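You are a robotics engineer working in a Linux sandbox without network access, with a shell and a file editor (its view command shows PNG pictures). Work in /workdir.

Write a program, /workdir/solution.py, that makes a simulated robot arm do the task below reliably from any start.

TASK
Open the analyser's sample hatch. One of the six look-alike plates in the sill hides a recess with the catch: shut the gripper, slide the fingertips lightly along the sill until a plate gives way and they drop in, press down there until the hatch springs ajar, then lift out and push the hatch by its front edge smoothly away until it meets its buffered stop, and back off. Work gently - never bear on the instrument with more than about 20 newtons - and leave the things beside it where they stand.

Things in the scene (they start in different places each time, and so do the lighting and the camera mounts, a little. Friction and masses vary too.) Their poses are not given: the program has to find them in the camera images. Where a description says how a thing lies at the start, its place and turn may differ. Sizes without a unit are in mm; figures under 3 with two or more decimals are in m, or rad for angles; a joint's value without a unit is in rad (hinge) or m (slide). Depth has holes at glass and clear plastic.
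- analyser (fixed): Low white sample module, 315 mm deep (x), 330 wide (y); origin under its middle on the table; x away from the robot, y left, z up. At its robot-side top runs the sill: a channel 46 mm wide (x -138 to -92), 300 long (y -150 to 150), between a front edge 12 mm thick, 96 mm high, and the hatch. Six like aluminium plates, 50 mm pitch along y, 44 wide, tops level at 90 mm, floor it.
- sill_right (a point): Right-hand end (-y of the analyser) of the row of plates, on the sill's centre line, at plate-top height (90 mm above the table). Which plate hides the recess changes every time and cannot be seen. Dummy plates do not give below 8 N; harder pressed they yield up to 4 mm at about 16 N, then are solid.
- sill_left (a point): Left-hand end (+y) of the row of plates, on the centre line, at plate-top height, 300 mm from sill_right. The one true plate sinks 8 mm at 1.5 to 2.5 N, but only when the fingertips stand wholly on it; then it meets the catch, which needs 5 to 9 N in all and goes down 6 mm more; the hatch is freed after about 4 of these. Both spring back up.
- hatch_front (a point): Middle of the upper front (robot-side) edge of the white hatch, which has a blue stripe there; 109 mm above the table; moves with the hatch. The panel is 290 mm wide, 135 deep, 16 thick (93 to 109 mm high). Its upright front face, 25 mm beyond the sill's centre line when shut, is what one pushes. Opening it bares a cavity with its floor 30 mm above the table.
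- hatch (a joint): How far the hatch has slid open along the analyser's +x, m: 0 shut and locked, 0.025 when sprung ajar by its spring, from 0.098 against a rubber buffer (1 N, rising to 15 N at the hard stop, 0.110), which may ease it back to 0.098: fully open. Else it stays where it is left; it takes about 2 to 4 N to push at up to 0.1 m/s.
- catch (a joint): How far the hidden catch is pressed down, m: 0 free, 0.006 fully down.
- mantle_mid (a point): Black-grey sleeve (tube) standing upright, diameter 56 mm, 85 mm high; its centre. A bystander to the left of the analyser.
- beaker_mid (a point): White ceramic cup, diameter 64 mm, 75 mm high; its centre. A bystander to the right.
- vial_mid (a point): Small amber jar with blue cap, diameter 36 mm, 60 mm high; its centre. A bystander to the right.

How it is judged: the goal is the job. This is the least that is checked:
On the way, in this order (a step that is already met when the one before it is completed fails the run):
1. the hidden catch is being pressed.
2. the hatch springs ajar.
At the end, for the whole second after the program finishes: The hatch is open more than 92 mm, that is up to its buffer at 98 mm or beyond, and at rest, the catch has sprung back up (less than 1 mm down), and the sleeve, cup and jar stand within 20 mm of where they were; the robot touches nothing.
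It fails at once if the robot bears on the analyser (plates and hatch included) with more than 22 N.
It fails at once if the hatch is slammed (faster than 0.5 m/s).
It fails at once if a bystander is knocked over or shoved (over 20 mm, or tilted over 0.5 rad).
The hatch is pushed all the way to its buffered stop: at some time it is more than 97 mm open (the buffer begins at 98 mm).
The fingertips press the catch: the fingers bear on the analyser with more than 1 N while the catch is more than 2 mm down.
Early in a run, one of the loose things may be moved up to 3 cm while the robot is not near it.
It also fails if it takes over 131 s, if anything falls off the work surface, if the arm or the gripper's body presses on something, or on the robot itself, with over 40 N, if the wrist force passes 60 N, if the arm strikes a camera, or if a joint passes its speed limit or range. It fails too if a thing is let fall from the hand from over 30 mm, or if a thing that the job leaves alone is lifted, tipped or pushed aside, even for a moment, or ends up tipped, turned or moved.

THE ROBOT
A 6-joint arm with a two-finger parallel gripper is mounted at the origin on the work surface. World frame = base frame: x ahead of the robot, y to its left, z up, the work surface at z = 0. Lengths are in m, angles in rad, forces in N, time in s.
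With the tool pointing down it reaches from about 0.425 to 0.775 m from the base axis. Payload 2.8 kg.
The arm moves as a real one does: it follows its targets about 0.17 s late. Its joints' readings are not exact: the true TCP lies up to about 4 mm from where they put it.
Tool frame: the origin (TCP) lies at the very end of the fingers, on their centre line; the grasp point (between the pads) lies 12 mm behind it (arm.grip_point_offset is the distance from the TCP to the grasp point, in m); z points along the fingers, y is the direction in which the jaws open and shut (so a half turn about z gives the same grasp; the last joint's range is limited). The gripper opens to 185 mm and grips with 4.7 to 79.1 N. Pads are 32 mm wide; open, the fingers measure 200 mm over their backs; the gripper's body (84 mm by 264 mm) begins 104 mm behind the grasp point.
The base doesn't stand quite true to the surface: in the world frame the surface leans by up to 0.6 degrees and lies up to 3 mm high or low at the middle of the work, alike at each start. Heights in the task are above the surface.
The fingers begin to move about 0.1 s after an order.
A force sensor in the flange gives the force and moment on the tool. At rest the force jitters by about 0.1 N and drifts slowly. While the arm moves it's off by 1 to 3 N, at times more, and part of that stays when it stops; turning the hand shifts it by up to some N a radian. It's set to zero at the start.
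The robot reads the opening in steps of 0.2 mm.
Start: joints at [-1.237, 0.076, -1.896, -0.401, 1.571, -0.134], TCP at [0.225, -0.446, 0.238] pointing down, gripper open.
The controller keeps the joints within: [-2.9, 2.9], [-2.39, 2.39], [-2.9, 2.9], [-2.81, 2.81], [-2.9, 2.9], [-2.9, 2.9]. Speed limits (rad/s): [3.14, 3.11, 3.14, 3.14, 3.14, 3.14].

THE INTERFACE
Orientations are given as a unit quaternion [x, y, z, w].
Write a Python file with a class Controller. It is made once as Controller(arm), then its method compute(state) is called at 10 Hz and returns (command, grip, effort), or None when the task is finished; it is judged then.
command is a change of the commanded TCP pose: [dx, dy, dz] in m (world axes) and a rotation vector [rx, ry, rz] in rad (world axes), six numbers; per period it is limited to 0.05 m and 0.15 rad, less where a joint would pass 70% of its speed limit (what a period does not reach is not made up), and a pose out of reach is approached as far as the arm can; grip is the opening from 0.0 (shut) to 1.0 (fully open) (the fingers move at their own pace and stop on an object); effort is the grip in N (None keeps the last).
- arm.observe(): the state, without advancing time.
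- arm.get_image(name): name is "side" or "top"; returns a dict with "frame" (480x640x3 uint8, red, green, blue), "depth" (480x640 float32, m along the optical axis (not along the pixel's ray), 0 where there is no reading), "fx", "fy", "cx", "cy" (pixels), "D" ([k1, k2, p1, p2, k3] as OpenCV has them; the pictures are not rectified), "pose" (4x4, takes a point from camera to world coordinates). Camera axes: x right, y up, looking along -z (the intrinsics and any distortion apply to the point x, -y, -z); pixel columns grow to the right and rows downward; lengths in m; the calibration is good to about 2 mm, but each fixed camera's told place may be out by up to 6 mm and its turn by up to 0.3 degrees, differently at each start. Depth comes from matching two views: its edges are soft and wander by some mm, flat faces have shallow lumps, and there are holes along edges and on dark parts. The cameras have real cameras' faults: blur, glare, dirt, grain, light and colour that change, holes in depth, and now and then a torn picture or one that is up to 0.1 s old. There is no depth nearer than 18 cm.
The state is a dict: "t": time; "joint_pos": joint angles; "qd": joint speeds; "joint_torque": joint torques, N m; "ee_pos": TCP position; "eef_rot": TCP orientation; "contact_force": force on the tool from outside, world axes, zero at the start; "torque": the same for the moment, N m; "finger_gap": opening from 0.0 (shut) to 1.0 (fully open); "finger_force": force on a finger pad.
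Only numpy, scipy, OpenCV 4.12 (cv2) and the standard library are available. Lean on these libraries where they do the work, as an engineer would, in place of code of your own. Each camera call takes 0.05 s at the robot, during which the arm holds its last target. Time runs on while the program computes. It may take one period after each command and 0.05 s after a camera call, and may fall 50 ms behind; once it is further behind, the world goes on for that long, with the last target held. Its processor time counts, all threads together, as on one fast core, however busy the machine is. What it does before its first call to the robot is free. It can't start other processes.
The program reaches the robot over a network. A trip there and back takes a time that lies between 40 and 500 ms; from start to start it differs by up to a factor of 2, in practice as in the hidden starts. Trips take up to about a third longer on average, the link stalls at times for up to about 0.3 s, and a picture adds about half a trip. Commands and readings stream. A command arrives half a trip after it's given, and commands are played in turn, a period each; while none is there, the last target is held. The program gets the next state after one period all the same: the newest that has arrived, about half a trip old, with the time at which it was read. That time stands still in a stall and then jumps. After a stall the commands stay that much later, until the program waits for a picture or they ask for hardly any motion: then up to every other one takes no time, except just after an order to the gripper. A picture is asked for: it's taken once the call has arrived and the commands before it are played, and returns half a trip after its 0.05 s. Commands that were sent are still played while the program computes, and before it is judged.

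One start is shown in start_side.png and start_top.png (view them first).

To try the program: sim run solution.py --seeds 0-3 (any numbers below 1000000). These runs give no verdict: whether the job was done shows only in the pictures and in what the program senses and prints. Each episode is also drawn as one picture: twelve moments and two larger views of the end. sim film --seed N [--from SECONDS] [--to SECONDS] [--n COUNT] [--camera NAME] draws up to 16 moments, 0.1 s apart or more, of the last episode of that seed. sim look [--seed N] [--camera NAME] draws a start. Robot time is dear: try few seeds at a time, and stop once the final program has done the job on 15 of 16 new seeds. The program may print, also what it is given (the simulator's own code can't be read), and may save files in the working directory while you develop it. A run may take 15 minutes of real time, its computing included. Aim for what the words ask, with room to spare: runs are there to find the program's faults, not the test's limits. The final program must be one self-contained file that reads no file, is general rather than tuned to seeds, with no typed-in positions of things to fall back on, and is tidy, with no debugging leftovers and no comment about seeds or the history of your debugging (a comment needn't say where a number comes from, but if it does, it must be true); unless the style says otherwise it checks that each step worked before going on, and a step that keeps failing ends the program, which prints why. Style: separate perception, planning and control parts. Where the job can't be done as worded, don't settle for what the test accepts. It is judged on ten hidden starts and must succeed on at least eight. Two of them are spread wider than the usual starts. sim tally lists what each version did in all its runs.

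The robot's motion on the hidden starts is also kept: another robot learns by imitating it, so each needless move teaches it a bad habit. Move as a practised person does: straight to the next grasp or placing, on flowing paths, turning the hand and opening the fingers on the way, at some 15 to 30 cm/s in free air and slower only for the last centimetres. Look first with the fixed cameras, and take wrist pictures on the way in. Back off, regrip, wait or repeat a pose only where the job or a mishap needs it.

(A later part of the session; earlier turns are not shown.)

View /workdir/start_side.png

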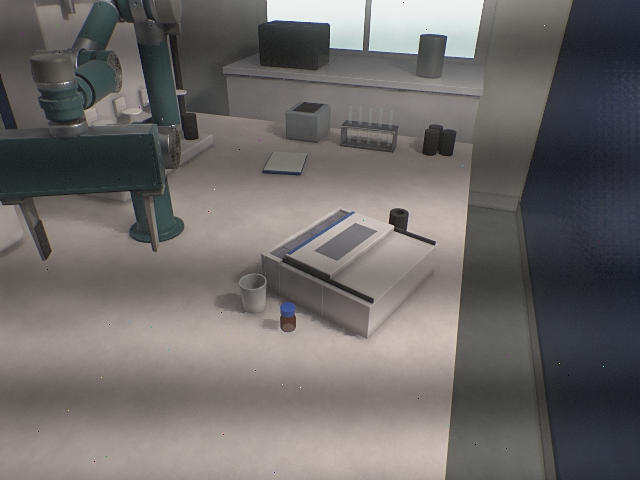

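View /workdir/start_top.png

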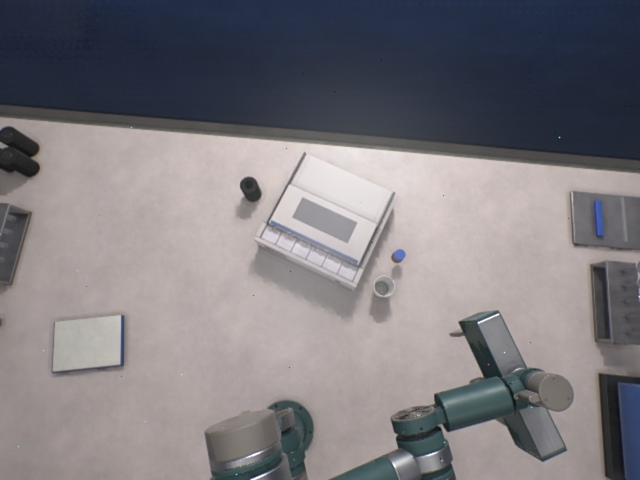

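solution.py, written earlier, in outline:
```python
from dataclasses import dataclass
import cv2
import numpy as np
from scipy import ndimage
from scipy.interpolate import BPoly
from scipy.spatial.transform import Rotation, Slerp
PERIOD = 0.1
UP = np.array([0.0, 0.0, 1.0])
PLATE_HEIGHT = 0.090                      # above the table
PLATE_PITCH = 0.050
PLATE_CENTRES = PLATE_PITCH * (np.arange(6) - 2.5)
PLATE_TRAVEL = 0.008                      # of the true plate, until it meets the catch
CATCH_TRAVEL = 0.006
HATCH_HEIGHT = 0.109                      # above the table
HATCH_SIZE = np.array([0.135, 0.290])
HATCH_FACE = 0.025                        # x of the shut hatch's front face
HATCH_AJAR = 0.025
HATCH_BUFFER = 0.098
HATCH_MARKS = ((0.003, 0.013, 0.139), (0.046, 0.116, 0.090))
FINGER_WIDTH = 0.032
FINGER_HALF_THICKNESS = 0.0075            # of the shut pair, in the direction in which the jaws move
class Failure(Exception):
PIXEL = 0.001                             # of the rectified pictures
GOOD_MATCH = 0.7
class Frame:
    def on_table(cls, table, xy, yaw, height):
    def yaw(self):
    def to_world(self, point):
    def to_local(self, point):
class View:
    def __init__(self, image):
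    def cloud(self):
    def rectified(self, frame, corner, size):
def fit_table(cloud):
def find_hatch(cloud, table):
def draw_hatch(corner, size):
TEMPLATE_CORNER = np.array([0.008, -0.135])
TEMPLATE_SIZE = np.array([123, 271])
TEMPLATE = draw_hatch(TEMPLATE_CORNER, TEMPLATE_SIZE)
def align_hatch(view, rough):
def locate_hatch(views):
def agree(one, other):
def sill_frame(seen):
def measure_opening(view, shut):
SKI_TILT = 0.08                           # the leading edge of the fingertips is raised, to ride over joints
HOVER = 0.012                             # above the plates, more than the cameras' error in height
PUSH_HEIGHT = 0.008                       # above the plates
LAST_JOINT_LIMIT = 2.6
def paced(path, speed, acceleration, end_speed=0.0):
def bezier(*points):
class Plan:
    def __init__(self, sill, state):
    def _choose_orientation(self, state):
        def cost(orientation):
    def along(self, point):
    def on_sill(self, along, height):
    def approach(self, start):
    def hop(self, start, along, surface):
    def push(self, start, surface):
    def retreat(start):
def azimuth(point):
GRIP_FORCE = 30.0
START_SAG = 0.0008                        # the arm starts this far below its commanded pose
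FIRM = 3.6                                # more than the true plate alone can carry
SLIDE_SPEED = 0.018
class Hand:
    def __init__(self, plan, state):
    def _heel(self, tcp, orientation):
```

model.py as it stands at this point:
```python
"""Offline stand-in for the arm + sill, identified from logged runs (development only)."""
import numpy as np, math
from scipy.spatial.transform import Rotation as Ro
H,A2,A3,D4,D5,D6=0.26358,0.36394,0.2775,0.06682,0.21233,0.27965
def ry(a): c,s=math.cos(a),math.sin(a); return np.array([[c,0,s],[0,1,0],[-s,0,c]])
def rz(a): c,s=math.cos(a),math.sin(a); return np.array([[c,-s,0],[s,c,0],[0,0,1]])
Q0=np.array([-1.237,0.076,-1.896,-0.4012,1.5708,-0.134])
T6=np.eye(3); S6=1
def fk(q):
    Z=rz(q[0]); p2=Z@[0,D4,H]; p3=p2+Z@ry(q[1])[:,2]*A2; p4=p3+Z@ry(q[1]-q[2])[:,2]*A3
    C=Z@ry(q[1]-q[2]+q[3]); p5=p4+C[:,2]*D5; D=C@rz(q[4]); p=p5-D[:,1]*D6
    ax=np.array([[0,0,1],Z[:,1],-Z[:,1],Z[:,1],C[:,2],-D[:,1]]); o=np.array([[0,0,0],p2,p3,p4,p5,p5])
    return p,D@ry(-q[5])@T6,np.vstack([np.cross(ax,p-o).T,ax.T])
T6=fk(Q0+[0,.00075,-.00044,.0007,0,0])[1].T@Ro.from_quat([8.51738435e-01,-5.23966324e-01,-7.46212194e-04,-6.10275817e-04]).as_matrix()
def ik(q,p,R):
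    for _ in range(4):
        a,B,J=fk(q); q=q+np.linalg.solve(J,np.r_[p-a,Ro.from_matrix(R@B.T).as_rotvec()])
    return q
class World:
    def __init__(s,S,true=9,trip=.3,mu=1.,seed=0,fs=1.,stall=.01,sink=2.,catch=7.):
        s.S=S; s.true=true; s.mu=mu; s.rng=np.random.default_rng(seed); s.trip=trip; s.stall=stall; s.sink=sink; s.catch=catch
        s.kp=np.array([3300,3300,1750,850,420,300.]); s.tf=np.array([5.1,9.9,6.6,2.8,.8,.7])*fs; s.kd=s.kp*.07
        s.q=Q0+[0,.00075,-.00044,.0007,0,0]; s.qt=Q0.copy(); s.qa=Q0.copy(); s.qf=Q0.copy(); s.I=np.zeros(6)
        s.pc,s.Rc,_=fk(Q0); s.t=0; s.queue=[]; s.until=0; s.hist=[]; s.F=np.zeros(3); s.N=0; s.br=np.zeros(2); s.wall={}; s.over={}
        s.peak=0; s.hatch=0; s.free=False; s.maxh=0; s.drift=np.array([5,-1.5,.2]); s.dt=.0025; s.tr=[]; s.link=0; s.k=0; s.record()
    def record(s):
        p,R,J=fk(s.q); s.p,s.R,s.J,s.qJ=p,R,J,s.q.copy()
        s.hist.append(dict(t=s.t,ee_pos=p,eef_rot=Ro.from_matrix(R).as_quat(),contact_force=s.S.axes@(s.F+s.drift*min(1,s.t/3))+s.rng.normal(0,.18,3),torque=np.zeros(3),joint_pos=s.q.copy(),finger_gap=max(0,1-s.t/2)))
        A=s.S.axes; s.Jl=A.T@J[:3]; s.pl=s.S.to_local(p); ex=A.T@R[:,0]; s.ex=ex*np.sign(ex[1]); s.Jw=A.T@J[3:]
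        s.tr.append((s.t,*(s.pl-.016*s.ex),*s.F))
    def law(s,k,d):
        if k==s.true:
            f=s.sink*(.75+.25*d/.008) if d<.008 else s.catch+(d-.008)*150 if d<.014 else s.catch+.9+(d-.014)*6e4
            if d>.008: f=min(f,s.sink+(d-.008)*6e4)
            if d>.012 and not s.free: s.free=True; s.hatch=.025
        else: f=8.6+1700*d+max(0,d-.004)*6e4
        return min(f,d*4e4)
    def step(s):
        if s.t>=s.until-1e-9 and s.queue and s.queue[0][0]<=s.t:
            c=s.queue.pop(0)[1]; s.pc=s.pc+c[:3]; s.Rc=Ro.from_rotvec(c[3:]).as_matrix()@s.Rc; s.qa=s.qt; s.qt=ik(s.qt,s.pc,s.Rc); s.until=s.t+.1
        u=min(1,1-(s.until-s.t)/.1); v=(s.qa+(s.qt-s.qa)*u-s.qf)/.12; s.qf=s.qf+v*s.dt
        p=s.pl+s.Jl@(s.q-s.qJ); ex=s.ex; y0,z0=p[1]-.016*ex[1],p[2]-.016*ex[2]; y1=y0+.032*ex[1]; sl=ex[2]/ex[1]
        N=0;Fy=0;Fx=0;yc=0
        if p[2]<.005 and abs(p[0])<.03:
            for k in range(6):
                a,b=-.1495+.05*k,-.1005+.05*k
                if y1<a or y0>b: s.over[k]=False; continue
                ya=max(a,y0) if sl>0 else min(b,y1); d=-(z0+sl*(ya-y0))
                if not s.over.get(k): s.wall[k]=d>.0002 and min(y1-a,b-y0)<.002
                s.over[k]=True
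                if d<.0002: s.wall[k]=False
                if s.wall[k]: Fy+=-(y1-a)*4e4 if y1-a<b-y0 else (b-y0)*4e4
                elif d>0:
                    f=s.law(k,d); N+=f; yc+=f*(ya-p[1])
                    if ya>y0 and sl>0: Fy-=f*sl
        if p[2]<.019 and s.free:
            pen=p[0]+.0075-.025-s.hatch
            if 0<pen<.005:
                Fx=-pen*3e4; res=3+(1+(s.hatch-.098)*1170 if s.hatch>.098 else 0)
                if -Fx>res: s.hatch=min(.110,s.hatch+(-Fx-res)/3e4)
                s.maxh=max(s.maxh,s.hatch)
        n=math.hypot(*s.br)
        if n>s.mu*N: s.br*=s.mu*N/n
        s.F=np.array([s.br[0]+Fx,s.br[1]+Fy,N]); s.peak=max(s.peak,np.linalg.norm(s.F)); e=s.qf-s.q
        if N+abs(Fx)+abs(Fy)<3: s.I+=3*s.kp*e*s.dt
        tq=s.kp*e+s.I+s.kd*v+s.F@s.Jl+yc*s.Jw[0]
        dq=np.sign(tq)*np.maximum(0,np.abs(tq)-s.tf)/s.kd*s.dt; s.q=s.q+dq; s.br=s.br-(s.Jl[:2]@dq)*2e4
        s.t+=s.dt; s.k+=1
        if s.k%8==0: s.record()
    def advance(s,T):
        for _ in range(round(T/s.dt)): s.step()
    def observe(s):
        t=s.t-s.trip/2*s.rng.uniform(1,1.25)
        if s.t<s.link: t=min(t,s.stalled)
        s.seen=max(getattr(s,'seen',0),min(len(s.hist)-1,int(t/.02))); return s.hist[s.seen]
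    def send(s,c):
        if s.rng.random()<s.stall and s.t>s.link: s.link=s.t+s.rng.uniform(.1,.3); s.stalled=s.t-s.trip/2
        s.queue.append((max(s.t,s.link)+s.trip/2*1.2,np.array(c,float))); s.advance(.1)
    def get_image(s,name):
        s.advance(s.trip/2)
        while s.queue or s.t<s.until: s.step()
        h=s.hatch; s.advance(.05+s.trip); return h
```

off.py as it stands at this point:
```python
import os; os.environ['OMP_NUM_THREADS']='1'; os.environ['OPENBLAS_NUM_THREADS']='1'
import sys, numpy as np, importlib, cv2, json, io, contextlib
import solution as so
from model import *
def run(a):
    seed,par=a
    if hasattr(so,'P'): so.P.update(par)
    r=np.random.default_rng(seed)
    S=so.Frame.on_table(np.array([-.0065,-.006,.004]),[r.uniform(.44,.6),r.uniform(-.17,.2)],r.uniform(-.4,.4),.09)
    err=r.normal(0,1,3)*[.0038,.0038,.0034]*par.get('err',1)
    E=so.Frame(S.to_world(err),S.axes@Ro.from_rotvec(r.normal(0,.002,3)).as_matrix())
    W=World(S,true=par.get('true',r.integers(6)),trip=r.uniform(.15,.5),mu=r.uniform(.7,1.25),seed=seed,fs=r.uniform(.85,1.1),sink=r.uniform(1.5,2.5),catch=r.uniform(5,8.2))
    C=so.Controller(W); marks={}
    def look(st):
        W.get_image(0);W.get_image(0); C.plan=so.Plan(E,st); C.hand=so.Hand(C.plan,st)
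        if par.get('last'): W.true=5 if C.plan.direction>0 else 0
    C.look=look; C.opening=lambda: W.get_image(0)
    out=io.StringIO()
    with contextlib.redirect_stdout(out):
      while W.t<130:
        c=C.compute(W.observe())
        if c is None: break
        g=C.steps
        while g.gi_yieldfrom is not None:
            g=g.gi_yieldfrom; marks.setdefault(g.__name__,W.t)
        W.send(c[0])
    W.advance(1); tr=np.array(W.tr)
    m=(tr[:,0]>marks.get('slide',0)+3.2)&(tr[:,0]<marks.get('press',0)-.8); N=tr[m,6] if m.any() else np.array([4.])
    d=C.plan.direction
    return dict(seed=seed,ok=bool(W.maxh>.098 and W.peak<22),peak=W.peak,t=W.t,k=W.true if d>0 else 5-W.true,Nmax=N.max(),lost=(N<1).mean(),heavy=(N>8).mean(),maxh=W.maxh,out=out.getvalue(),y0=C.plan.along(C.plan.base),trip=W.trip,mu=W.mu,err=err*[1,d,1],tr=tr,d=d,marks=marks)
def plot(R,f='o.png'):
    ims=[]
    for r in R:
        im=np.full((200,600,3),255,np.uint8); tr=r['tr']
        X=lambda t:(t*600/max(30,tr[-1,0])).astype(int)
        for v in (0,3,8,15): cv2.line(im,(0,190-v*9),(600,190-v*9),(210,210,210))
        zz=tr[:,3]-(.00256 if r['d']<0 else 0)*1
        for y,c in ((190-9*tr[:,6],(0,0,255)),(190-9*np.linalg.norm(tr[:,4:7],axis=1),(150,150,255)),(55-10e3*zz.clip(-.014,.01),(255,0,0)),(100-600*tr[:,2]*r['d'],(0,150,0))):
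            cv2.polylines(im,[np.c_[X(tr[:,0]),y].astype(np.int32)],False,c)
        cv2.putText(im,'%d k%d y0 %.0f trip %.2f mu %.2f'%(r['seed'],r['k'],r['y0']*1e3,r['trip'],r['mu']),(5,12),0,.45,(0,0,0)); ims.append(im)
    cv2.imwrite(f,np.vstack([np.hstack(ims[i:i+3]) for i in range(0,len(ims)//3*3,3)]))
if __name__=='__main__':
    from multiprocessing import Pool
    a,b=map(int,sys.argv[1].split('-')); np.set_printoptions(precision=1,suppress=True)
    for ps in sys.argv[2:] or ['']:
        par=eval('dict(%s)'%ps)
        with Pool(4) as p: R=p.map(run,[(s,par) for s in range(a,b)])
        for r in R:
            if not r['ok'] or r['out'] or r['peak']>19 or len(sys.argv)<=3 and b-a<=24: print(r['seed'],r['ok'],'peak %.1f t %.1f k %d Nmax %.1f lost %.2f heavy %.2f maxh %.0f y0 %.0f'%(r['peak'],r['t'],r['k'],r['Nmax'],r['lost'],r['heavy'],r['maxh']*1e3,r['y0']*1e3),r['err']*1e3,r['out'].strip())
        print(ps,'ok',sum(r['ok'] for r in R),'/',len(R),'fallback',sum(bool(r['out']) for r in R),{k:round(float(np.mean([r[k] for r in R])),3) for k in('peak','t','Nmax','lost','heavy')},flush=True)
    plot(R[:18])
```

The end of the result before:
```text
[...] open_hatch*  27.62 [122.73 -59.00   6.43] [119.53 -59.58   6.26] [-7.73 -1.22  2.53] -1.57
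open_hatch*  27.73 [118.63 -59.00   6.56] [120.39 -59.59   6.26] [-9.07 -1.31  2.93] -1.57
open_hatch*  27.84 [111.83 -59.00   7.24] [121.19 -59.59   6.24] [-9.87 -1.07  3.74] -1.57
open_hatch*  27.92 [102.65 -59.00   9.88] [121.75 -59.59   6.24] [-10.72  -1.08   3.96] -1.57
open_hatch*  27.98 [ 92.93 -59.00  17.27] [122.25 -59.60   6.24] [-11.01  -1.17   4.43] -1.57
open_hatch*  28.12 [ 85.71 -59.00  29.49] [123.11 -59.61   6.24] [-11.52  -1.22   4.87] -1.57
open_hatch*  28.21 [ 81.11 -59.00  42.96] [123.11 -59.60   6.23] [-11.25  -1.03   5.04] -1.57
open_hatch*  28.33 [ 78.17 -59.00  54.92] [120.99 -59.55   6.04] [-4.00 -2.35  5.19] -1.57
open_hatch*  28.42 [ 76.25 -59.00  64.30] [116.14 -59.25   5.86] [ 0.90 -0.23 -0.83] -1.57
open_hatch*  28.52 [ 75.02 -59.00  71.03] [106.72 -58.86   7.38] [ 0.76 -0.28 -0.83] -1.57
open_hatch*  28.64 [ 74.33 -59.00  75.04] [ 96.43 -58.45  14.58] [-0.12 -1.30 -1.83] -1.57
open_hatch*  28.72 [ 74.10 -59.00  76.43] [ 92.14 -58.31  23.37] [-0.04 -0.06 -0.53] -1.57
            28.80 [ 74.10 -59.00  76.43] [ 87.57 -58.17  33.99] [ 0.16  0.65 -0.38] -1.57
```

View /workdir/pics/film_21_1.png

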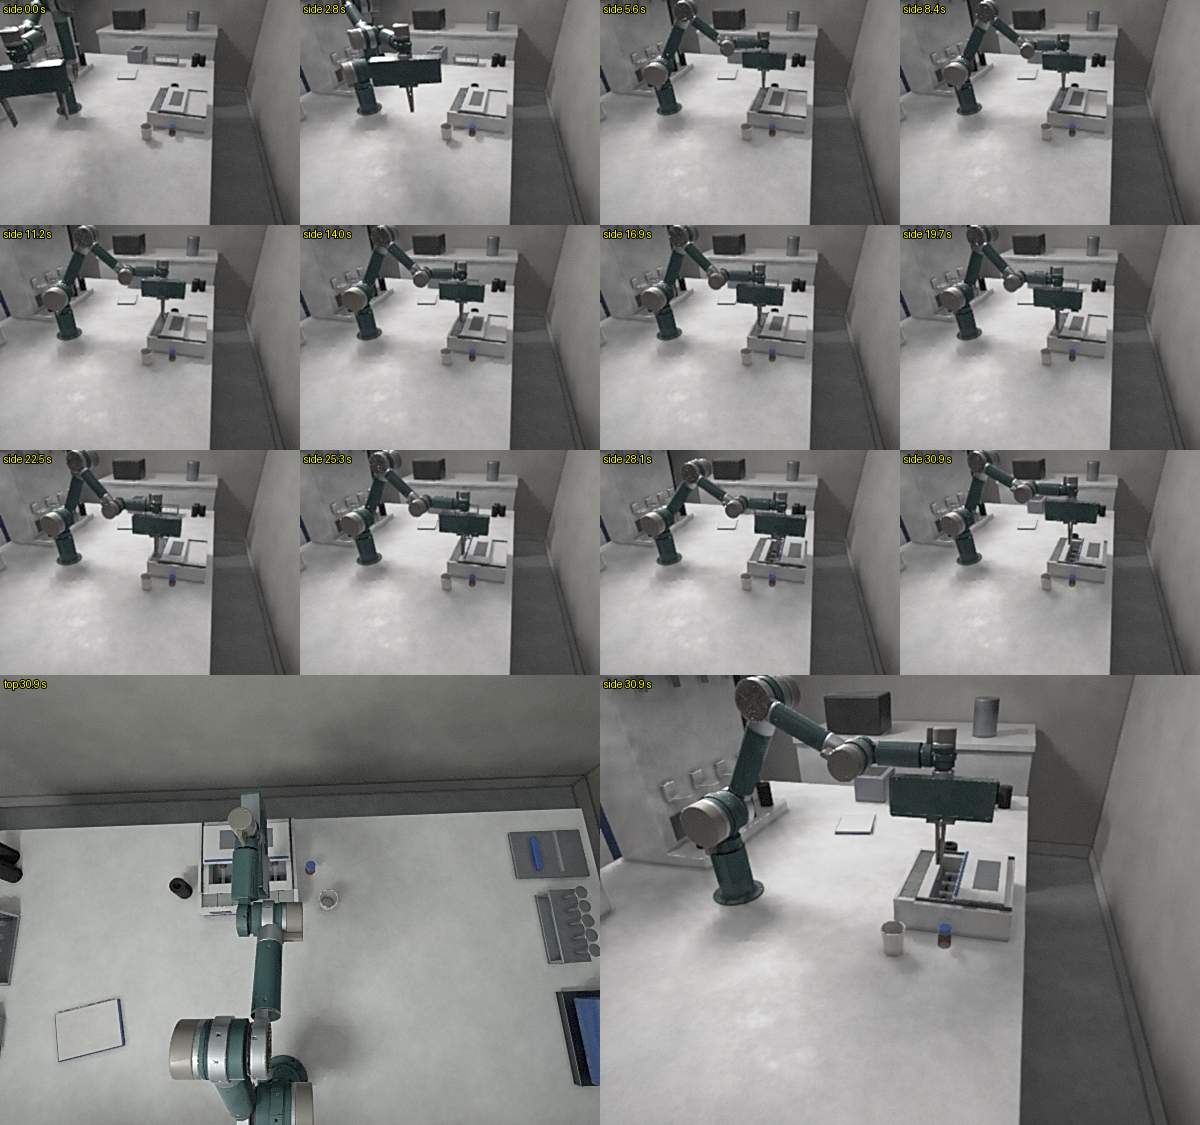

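```bash
cd /workdir; sed -i 's/f=s.sink\*(.75+.25\*d\/.008) if/f=s.sink*(.55+.45*d\/.008) if/; s/s.catch+(d-.008)\*150/s.catch+(d-.008)*200/; s/s.catch+.9+/s.catch+1.2+/' model.py; sed -i 's/sink=r.uniform(1.5,2.5),catch=r.uniform(5,8.2)/sink=r.uniform(1.9,2.8),catch=r.uniform(5,7.8)/' off.py
cat > dbg.py <<'E'
import sys,off,numpy as np
np.set_printoptions(precision=2,suppress=True,linewidth=200,floatmode='fixed')
so=off.so; old=so.Controller.compute
def comp(s,st):
    c=old(s,st); g=s.steps; tag=''
    while g.gi_yieldfrom is not None: g=g.gi_yieldfrom; tag=g.__name__
    if float(sys.argv[2])<st['t']<float(sys.argv[3]): print(tag,'%.2f'%st['t'],s.hand.target*1e3,s.hand.place*1e3,s.hand.force,'%.2f'%(1e3*(s.surface or 0)),file=sys.stderr)
    return c
so.Controller.compute=comp
r=off.run((int(sys.argv[1]),eval('dict(%s)'%''.join(sys.argv[4:])))); print(r['err']*1e3,r['peak'],r['marks'])
E
python3 dbg.py 2 7.5 14 2>&1; python3 dbg.py 4 8.5 13.5 2>&1
cat > t3.py <<'E'
from solution import *
import pickle,glob
for f in sorted(glob.glob('data/run_*')):
    I=pickle.load(open(f,'rb'))['ims']; s=locate_hatch({n:View(i) for n,i in I[:2]})
    print(f,[(n,measure_opening(View(i),s[n])) for n,i in I])
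    for n,i in I[2:]:
        for o in (.025,.098):
            a=align_hatch(View(i),Frame(s[n].to_world([o,0,0]),s[n].axes))
            if a: print(s[n].to_local(a.origin)*1e3)
E
python3 t3.py
```

```text
touch_down 7.54 [   2.00 -139.00   -6.13] [   2.11 -139.27   -3.21] [-0.04 -0.15  0.22] 0.00
touch_down 7.62 [   2.00 -139.00   -6.61] [   2.11 -139.27   -3.61] [-0.20  0.02 -0.23] 0.00
touch_down 7.72 [   2.00 -139.00   -7.04] [   2.16 -139.30   -4.04] [-0.58  0.85  2.14] 0.00
slide 7.84 [   2.00 -139.00   -1.12] [   2.33 -139.45   -4.20] [-4.03  3.65  8.34] -4.12
slide 7.92 [   2.00 -139.00   -1.12] [   2.36 -139.48   -4.41] [-4.26  4.24  8.83] -4.12
slide 8.02 [   2.00 -139.00   -1.12] [   2.38 -139.49   -4.75] [-4.73  4.38  9.75] -4.12
slide 8.14 [   2.00 -138.40   -1.12] [   2.40 -139.50   -5.24] [-5.52  4.82 10.50] -4.12
slide 8.24 [   2.00 -137.20   -1.20] [   2.42 -139.52   -5.64] [-5.93  5.13 11.00] -4.12
slide 8.36 [   2.00 -135.40   -1.37] [   2.12 -139.24   -5.55] [-0.25 -0.25 11.33] -4.12
slide 8.46 [   2.00 -133.60   -1.62] [   2.02 -139.18   -4.34] [ 1.98 -1.85  9.03] -4.12
slide 8.56 [   2.00 -131.80   -1.86] [   1.76 -138.95   -4.10] [ 3.09 -2.49  4.38] -4.10
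slide 8.62 [   2.00 -130.00   -2.09] [   1.61 -138.81   -4.08] [ 2.32 -2.18  3.94] -4.08
slide 8.74 [   2.00 -128.20   -2.34] [   1.31 -138.51   -3.97] [ 0.23  0.25 -0.11] -4.08
slide 8.82 [   2.00 -126.40   -2.59] [   1.51 -138.03   -3.41] [-0.11 -0.09 -0.18] -4.08
slide 8.92 [   2.00 -124.60   -2.84] [   2.23 -137.16   -2.30] [ 0.13 -0.27 -0.18] -4.08
slide 9.02 [   2.00 -122.80   -3.10] [   2.14 -135.27   -2.21] [ 0.10 -0.04 -0.36] -4.08
slide 9.16 [   2.00 -121.00   -3.35] [   1.50 -132.06   -2.82] [ 0.22 -0.11 -0.12] -4.08
slide 9.22 [   2.00 -119.20   -3.60] [   1.42 -130.87   -2.94] [-0.08 -0.00 -0.01] -4.08
slide 9.34 [   2.00 -117.40   -3.85] [   1.52 -128.74   -3.00] [-0.03  0.06 -0.03] -4.08
slide 9.46 [   2.00 -115.60   -4.10] [   1.69 -126.68   -3.07] [ 0.15  0.07 -0.42] -4.08
slide 9.56 [   2.00 -113.80   -4.36] [   1.80 -124.96   -3.18] [-0.01 -0.15 -0.25] -4.08
slide 9.66 [   2.00 -112.00   -4.61] [   1.88 -123.21   -3.33] [-0.16  0.15 -0.10] -4.08
slide 9.72 [   2.00 -110.20   -4.86] [   1.91 -122.15   -3.43] [ 0.28  0.06 -0.27] -4.08
slide 9.84 [   2.00 -108.40   -4.91] [   1.96 -120.03   -3.67] [ 0.36 -0.10 -0.30] -4.08
slide 9.92 [   2.00 -106.60   -4.95] [   1.98 -118.60   -3.85] [ 0.22 -0.12 -0.13] -4.08
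slide 10.04 [   2.00 -104.80   -5.00] [   2.08 -116.59   -3.99] [-0.10 -1.01  0.40] -4.08
slide 10.14 [   2.00 -103.00   -5.02] [   2.22 -115.01   -4.01] [ 0.04 -1.49  1.90] -4.08
slide 10.22 [   2.00 -101.20   -5.04] [   2.32 -113.74   -4.03] [-0.03 -2.13  2.50] -4.08
slide 10.34 [  2.00 -99.40  -5.01] [   2.46 -111.81   -4.04] [ 0.12 -2.58  3.44] -4.04
slide 10.42 [  2.00 -97.60  -5.03] [   2.51 -110.47   -4.05] [ 0.10 -3.05  3.59] -4.05
slide 10.54 [  2.00 -95.80  -5.04] [   2.54 -108.41   -4.05] [ 0.02 -2.86  3.44] -4.05
slide 10.64 [  2.00 -94.00  -5.07] [   2.39 -106.36   -4.36] [ 0.47 -1.22  1.22] -4.05
follow 10.72 [  2.00 -94.70  -5.07] [   2.18 -104.54   -4.77] [ 0.00 -0.92  1.22] -4.05
follow 10.84 [  2.00 -96.81  -5.07] [   2.06 -102.18   -5.00] [ 0.17 -1.26  1.33] -4.05
follow 10.92 [   2.00 -100.28   -5.07] [   2.03 -100.69   -5.04] [-0.08 -1.23  1.38] -4.05
follow 11.06 [   2.00 -104.16   -5.07] [  2.02 -98.14  -5.08] [ 0.18 -1.26  1.52] -4.05
follow 11.14 [   2.00 -108.03   -5.07] [  2.02 -96.70  -5.09] [-0.06 -1.39  1.37] -4.05
follow 11.24 [   2.00 -111.90   -5.07] [  2.02 -95.56  -5.11] [ 0.34 -1.36  1.14] -4.05
follow 11.34 [   2.00 -115.78   -5.07] [  2.02 -95.49  -5.11] [ 0.05 -1.21  1.51] -4.05
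follow 11.44 [   2.00 -119.65   -5.07] [  1.88 -95.78  -5.12] [0.75 1.11 1.46] -4.05
follow 11.52 [   2.00 -123.52   -5.07] [  1.97 -97.84  -4.45] [0.02 1.25 1.45] -4.05
follow 11.64 [   2.00 -126.99   -5.07] [   2.20 -102.32   -4.21] [0.37 1.20 0.94] -4.05
follow 11.74 [   2.00 -129.10   -5.07] [   2.31 -106.31   -4.37] [-0.23  1.25  1.25] -4.05
follow 11.84 [   2.00 -129.81   -5.07] [   2.26 -107.82   -5.77] [ 0.44 19.99  1.63] -4.05
press 11.96 [   2.00 -129.81   -6.57] [   2.27 -108.20   -7.87] [ 0.29 35.90  2.09] -4.05
press 12.02 [   2.00 -129.81   -8.07] [   2.30 -108.39   -8.89] [ 0.17 43.37  1.84] -4.05
press 12.14 [   2.00 -129.81   -9.57] [   2.36 -108.75  -10.87] [-0.16 57.92  2.14] -4.05
press 12.24 [   2.00 -129.81  -10.77] [   2.41 -108.97  -12.29] [-0.02 67.07  2.36] -4.05
press 12.34 [   2.00 -129.81  -12.27] [   2.52 -109.09  -13.09] [-2.03 73.64  6.46] -4.05
press 12.46 [   2.00 -129.81  -13.77] [   2.45 -109.10  -14.24] [-0.26 74.29  6.27] -4.05
press 12.52 [   2.00 -129.81  -15.27] [   2.32 -109.07  -15.00] [ 2.35 72.02  6.33] -4.05
press 12.64 [   2.00 -129.81  -16.77] [   2.50 -109.13  -16.45] [-1.03 76.20  7.10] -4.05
open_hatch 12.74 [   2.00 -129.81  -16.06] [   2.77 -109.24  -17.65] [-4.10 79.57  7.25] -4.05
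open_hatch 13.46 [   2.00 -129.81  -13.94] [   5.15 -110.07  -19.76] [-47.39 116.54  87.55] -4.05
open_hatch 13.52 [   2.00 -129.81  -10.39] [   5.16 -110.07  -19.76] [-47.84 116.74  87.72] -4.05
open_hatch 13.62 [   2.00 -129.81   -5.42] [   5.17 -110.08  -19.77] [-48.03 116.66  88.37] -4.05
open_hatch 13.74 [   2.62 -127.60    0.17] [   5.17 -110.08  -19.77] [-48.31 116.93  88.44] -4.05
open_hatch 13.84 [   4.58 -121.70    2.84] [   5.17 -110.08  -19.77] [-48.13 116.76  88.55] -4.05
open_hatch 13.96 [   7.10 -115.49    3.99] [   5.14 -110.05  -19.80] [-47.84 115.42  89.98] -4.05
[-9.28  6.84  3.89] 154.2870114056666 {'approach': 1.1399999999999868, 'release_hatch': 3.4399999999999378, 'touch_down': 3.4399999999999378, 'slide': 8.040000000000543, 'follow': 10.939999999999966, 'press': 12.139999999999727, 'open_hatch': 13.549999999999446}
touch_down 8.50 [   2.00 -139.00   -3.18] [   2.05 -139.32   -0.18] [-0.03  0.23  1.09] 0.00
slide 8.66 [   2.00 -139.00    2.76] [   2.21 -139.44   -0.30] [-3.60  2.44  5.69] -0.24
slide 8.74 [   2.00 -139.00    2.76] [   2.28 -139.49   -0.36] [-4.66  3.69  8.07] -0.24
slide 8.84 [   2.00 -139.00    2.76] [   2.32 -139.52   -0.56] [-5.64  4.53  9.29] -0.24
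slide 8.92 [   2.00 -138.40    2.76] [   2.34 -139.53   -0.81] [-5.90  4.31  9.72] -0.24
slide 9.02 [   2.00 -137.20    2.67] [   2.36 -139.54   -1.16] [-6.46  4.63 10.45] -0.24
slide 9.16 [   2.00 -135.40    2.50] [   2.38 -139.56   -1.58] [-7.09  5.14 10.99] -0.24
slide 9.20 [   2.00 -133.60    2.25] [   2.39 -139.56   -1.63] [-6.96  5.05 10.98] -0.24
slide 9.32 [   2.00 -131.80    2.00] [   2.04 -139.29   -1.45] [-0.09 -0.15 10.91] -0.24
slide 9.40 [   2.00 -130.00    1.75] [   2.00 -139.26   -0.82] [ 0.65 -0.55  9.80] -0.24
slide 9.54 [   2.00 -128.20    1.48] [   1.92 -139.21   -0.32] [ 2.61 -1.87  6.71] -0.26
slide 9.62 [   2.00 -126.40    1.25] [   1.89 -139.18   -0.24] [ 2.87 -2.20  3.74] -0.24
slide 9.70 [   2.00 -124.60    0.99] [   1.88 -138.77   -0.15] [ 0.20  0.01 -0.00] -0.24
slide 9.82 [   2.00 -122.80    0.74] [   2.30 -137.37    0.80] [ 0.20 -0.32  0.14] -0.24
slide 9.94 [   2.00 -121.00    0.49] [   2.00 -135.05    1.00] [-0.11  0.02 -0.20] -0.24
slide 10.04 [   2.00 -119.20    0.24] [   1.46 -132.83    0.71] [-0.25  0.12 -0.04] -0.24
slide 10.12 [   2.00 -117.40   -0.01] [   1.19 -131.17    0.52] [ 0.23  0.26 -0.14] -0.24
slide 10.24 [   2.00 -115.60   -0.27] [   1.30 -129.06    0.56] [-0.04  0.07  0.30] -0.24
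slide 10.30 [   2.00 -113.80   -0.52] [   1.41 -128.06    0.60] [ 0.08  0.02 -0.08] -0.24
slide 10.40 [   2.00 -112.00   -0.77] [   1.58 -126.37    0.61] [-0.11 -0.04  0.18] -0.24
slide 10.50 [   2.00 -110.20   -1.02] [   1.71 -124.66    0.54] [ 0.06 -0.26  0.07] -0.24
slide 10.60 [   2.00 -108.40   -1.07] [   1.80 -122.92    0.42] [ 0.08  0.12 -0.14] -0.24
slide 10.70 [   2.00 -106.60   -1.11] [   1.86 -121.17    0.26] [0.03 0.06 0.18] -0.24
slide 10.82 [   2.00 -104.80   -1.16] [   1.91 -119.04    0.02] [-0.16  0.08 -0.15] -0.24
slide 10.92 [   2.00 -103.00   -1.20] [   1.97 -117.31   -0.14] [ 0.12 -0.01  0.55] -0.24
slide 11.02 [   2.00 -101.20   -1.23] [   2.08 -115.71   -0.16] [-0.55 -1.21  1.00] -0.24
slide 11.14 [  2.00 -99.40  -1.26] [   2.22 -113.78   -0.18] [-0.14 -2.10  2.09] -0.24
slide 11.24 [  2.00 -97.60  -1.23] [   2.32 -112.16   -0.20] [-0.15 -2.76  3.08] -0.20
slide 11.32 [  2.00 -95.80  -1.24] [   2.37 -110.81   -0.20] [-0.04 -3.30  3.16] -0.20
slide 11.40 [  2.00 -94.00  -1.25] [   2.40 -109.44   -0.20] [-0.07 -3.11  3.48] -0.20
slide 11.50 [  2.00 -92.20  -1.27] [   2.42 -107.71   -0.20] [-0.34 -3.25  3.23] -0.20
slide 11.60 [  2.00 -90.40  -1.28] [   2.44 -105.97   -0.20] [ 0.07 -3.42  3.39] -0.20
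slide 11.74 [  2.00 -88.60  -1.29] [   2.45 -103.53   -0.20] [-0.19 -3.66  3.67] -0.20
slide 11.84 [  2.00 -86.80  -1.30] [   2.45 -101.77   -0.20] [ 0.32 -3.11  3.43] -0.20
slide 11.92 [  2.00 -85.00  -1.30] [   2.44 -100.36   -0.20] [ 0.17 -3.75  3.49] -0.20
slide 12.04 [  2.00 -83.20  -1.31] [  2.43 -98.23  -0.20] [-0.17 -3.83  3.57] -0.20
slide 12.14 [  2.00 -81.40  -1.32] [  2.42 -96.47  -0.20] [ 0.18 -3.21  3.90] -0.20
slide 12.24 [  2.00 -79.60  -1.32] [  2.41 -94.70  -0.19] [-0.02 -3.94  3.62] -0.19
follow 12.32 [  2.00 -80.09  -1.32] [  2.21 -92.75  -0.71] [ 0.16 -1.43  1.52] -0.19
follow 12.40 [  2.00 -81.55  -1.32] [  2.06 -90.93  -1.09] [ 0.25 -1.34  1.37] -0.19
follow 12.50 [  2.00 -83.75  -1.32] [  1.99 -88.95  -1.27] [ 0.06 -1.53  1.38] -0.19
follow 12.60 [  2.00 -85.22  -1.32] [  1.97 -87.10  -1.34] [-0.16 -1.51  1.80] -0.19
follow 12.72 [  2.00 -85.70  -1.32] [  1.96 -84.91  -1.36] [-0.00 -1.43  1.48] -0.19
press 12.84 [  2.00 -85.70  -2.52] [  1.97 -82.74  -1.37] [ 0.03 -1.50  1.66] -0.19
press 12.90 [  2.00 -85.70  -3.72] [  1.97 -81.71  -1.37] [ 0.20 -1.84  1.83] -0.19
press 13.04 [  2.00 -85.70  -4.38] [  1.97 -80.97  -1.38] [ 0.12 -1.40  1.74] -0.19
press 13.14 [  2.00 -85.70  -4.38] [  1.97 -80.97  -1.38] [ 0.14 -1.45  1.46] -0.19
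press 13.24 [  2.00 -85.70  -4.38] [  1.90 -81.19  -1.37] [0.27 1.32 1.61] -0.19
press 13.32 [  2.00 -85.70  -4.38] [  2.06 -82.32  -0.80] [-0.36  1.51  1.23] -0.19
press 13.42 [  2.00 -85.70  -4.38] [  2.27 -83.74  -0.36] [-0.27  0.95  1.59] -0.19
press 13.50 [  2.00 -85.70  -4.38] [  2.23 -84.37  -0.96] [0.44 1.70 1.52] -0.19
[ 2.50 -6.24 -0.02] 14.095951740104722 {'approach': 1.4949999999999792, 'release_hatch': 4.394999999999987, 'touch_down': 4.394999999999987, 'slide': 8.895000000000373, 'follow': 12.594999999999636, 'press': 13.094999999999537, 'open_hatch': 21.992500000002025}
data/run_516_-56.pkl [('top', 0.0), ('side', 0.0), ('side', 0.024), ('side', 0.097)]
[ 2.46130997e+01 -7.17669729e-01  7.55432531e-15]
[ 9.72699682e+01 -3.76567386e+00 -7.95181425e-15]
data/run_575_93.pkl [('top', 0.0), ('side', -0.001), ('side', 0.024), ('side', 0.096)]
[ 2.43816039e+01 -1.10565133e+01 -9.18901882e-16]
[ 9.66809086e+01 -2.42584400e-01 -4.92469881e-15]
```

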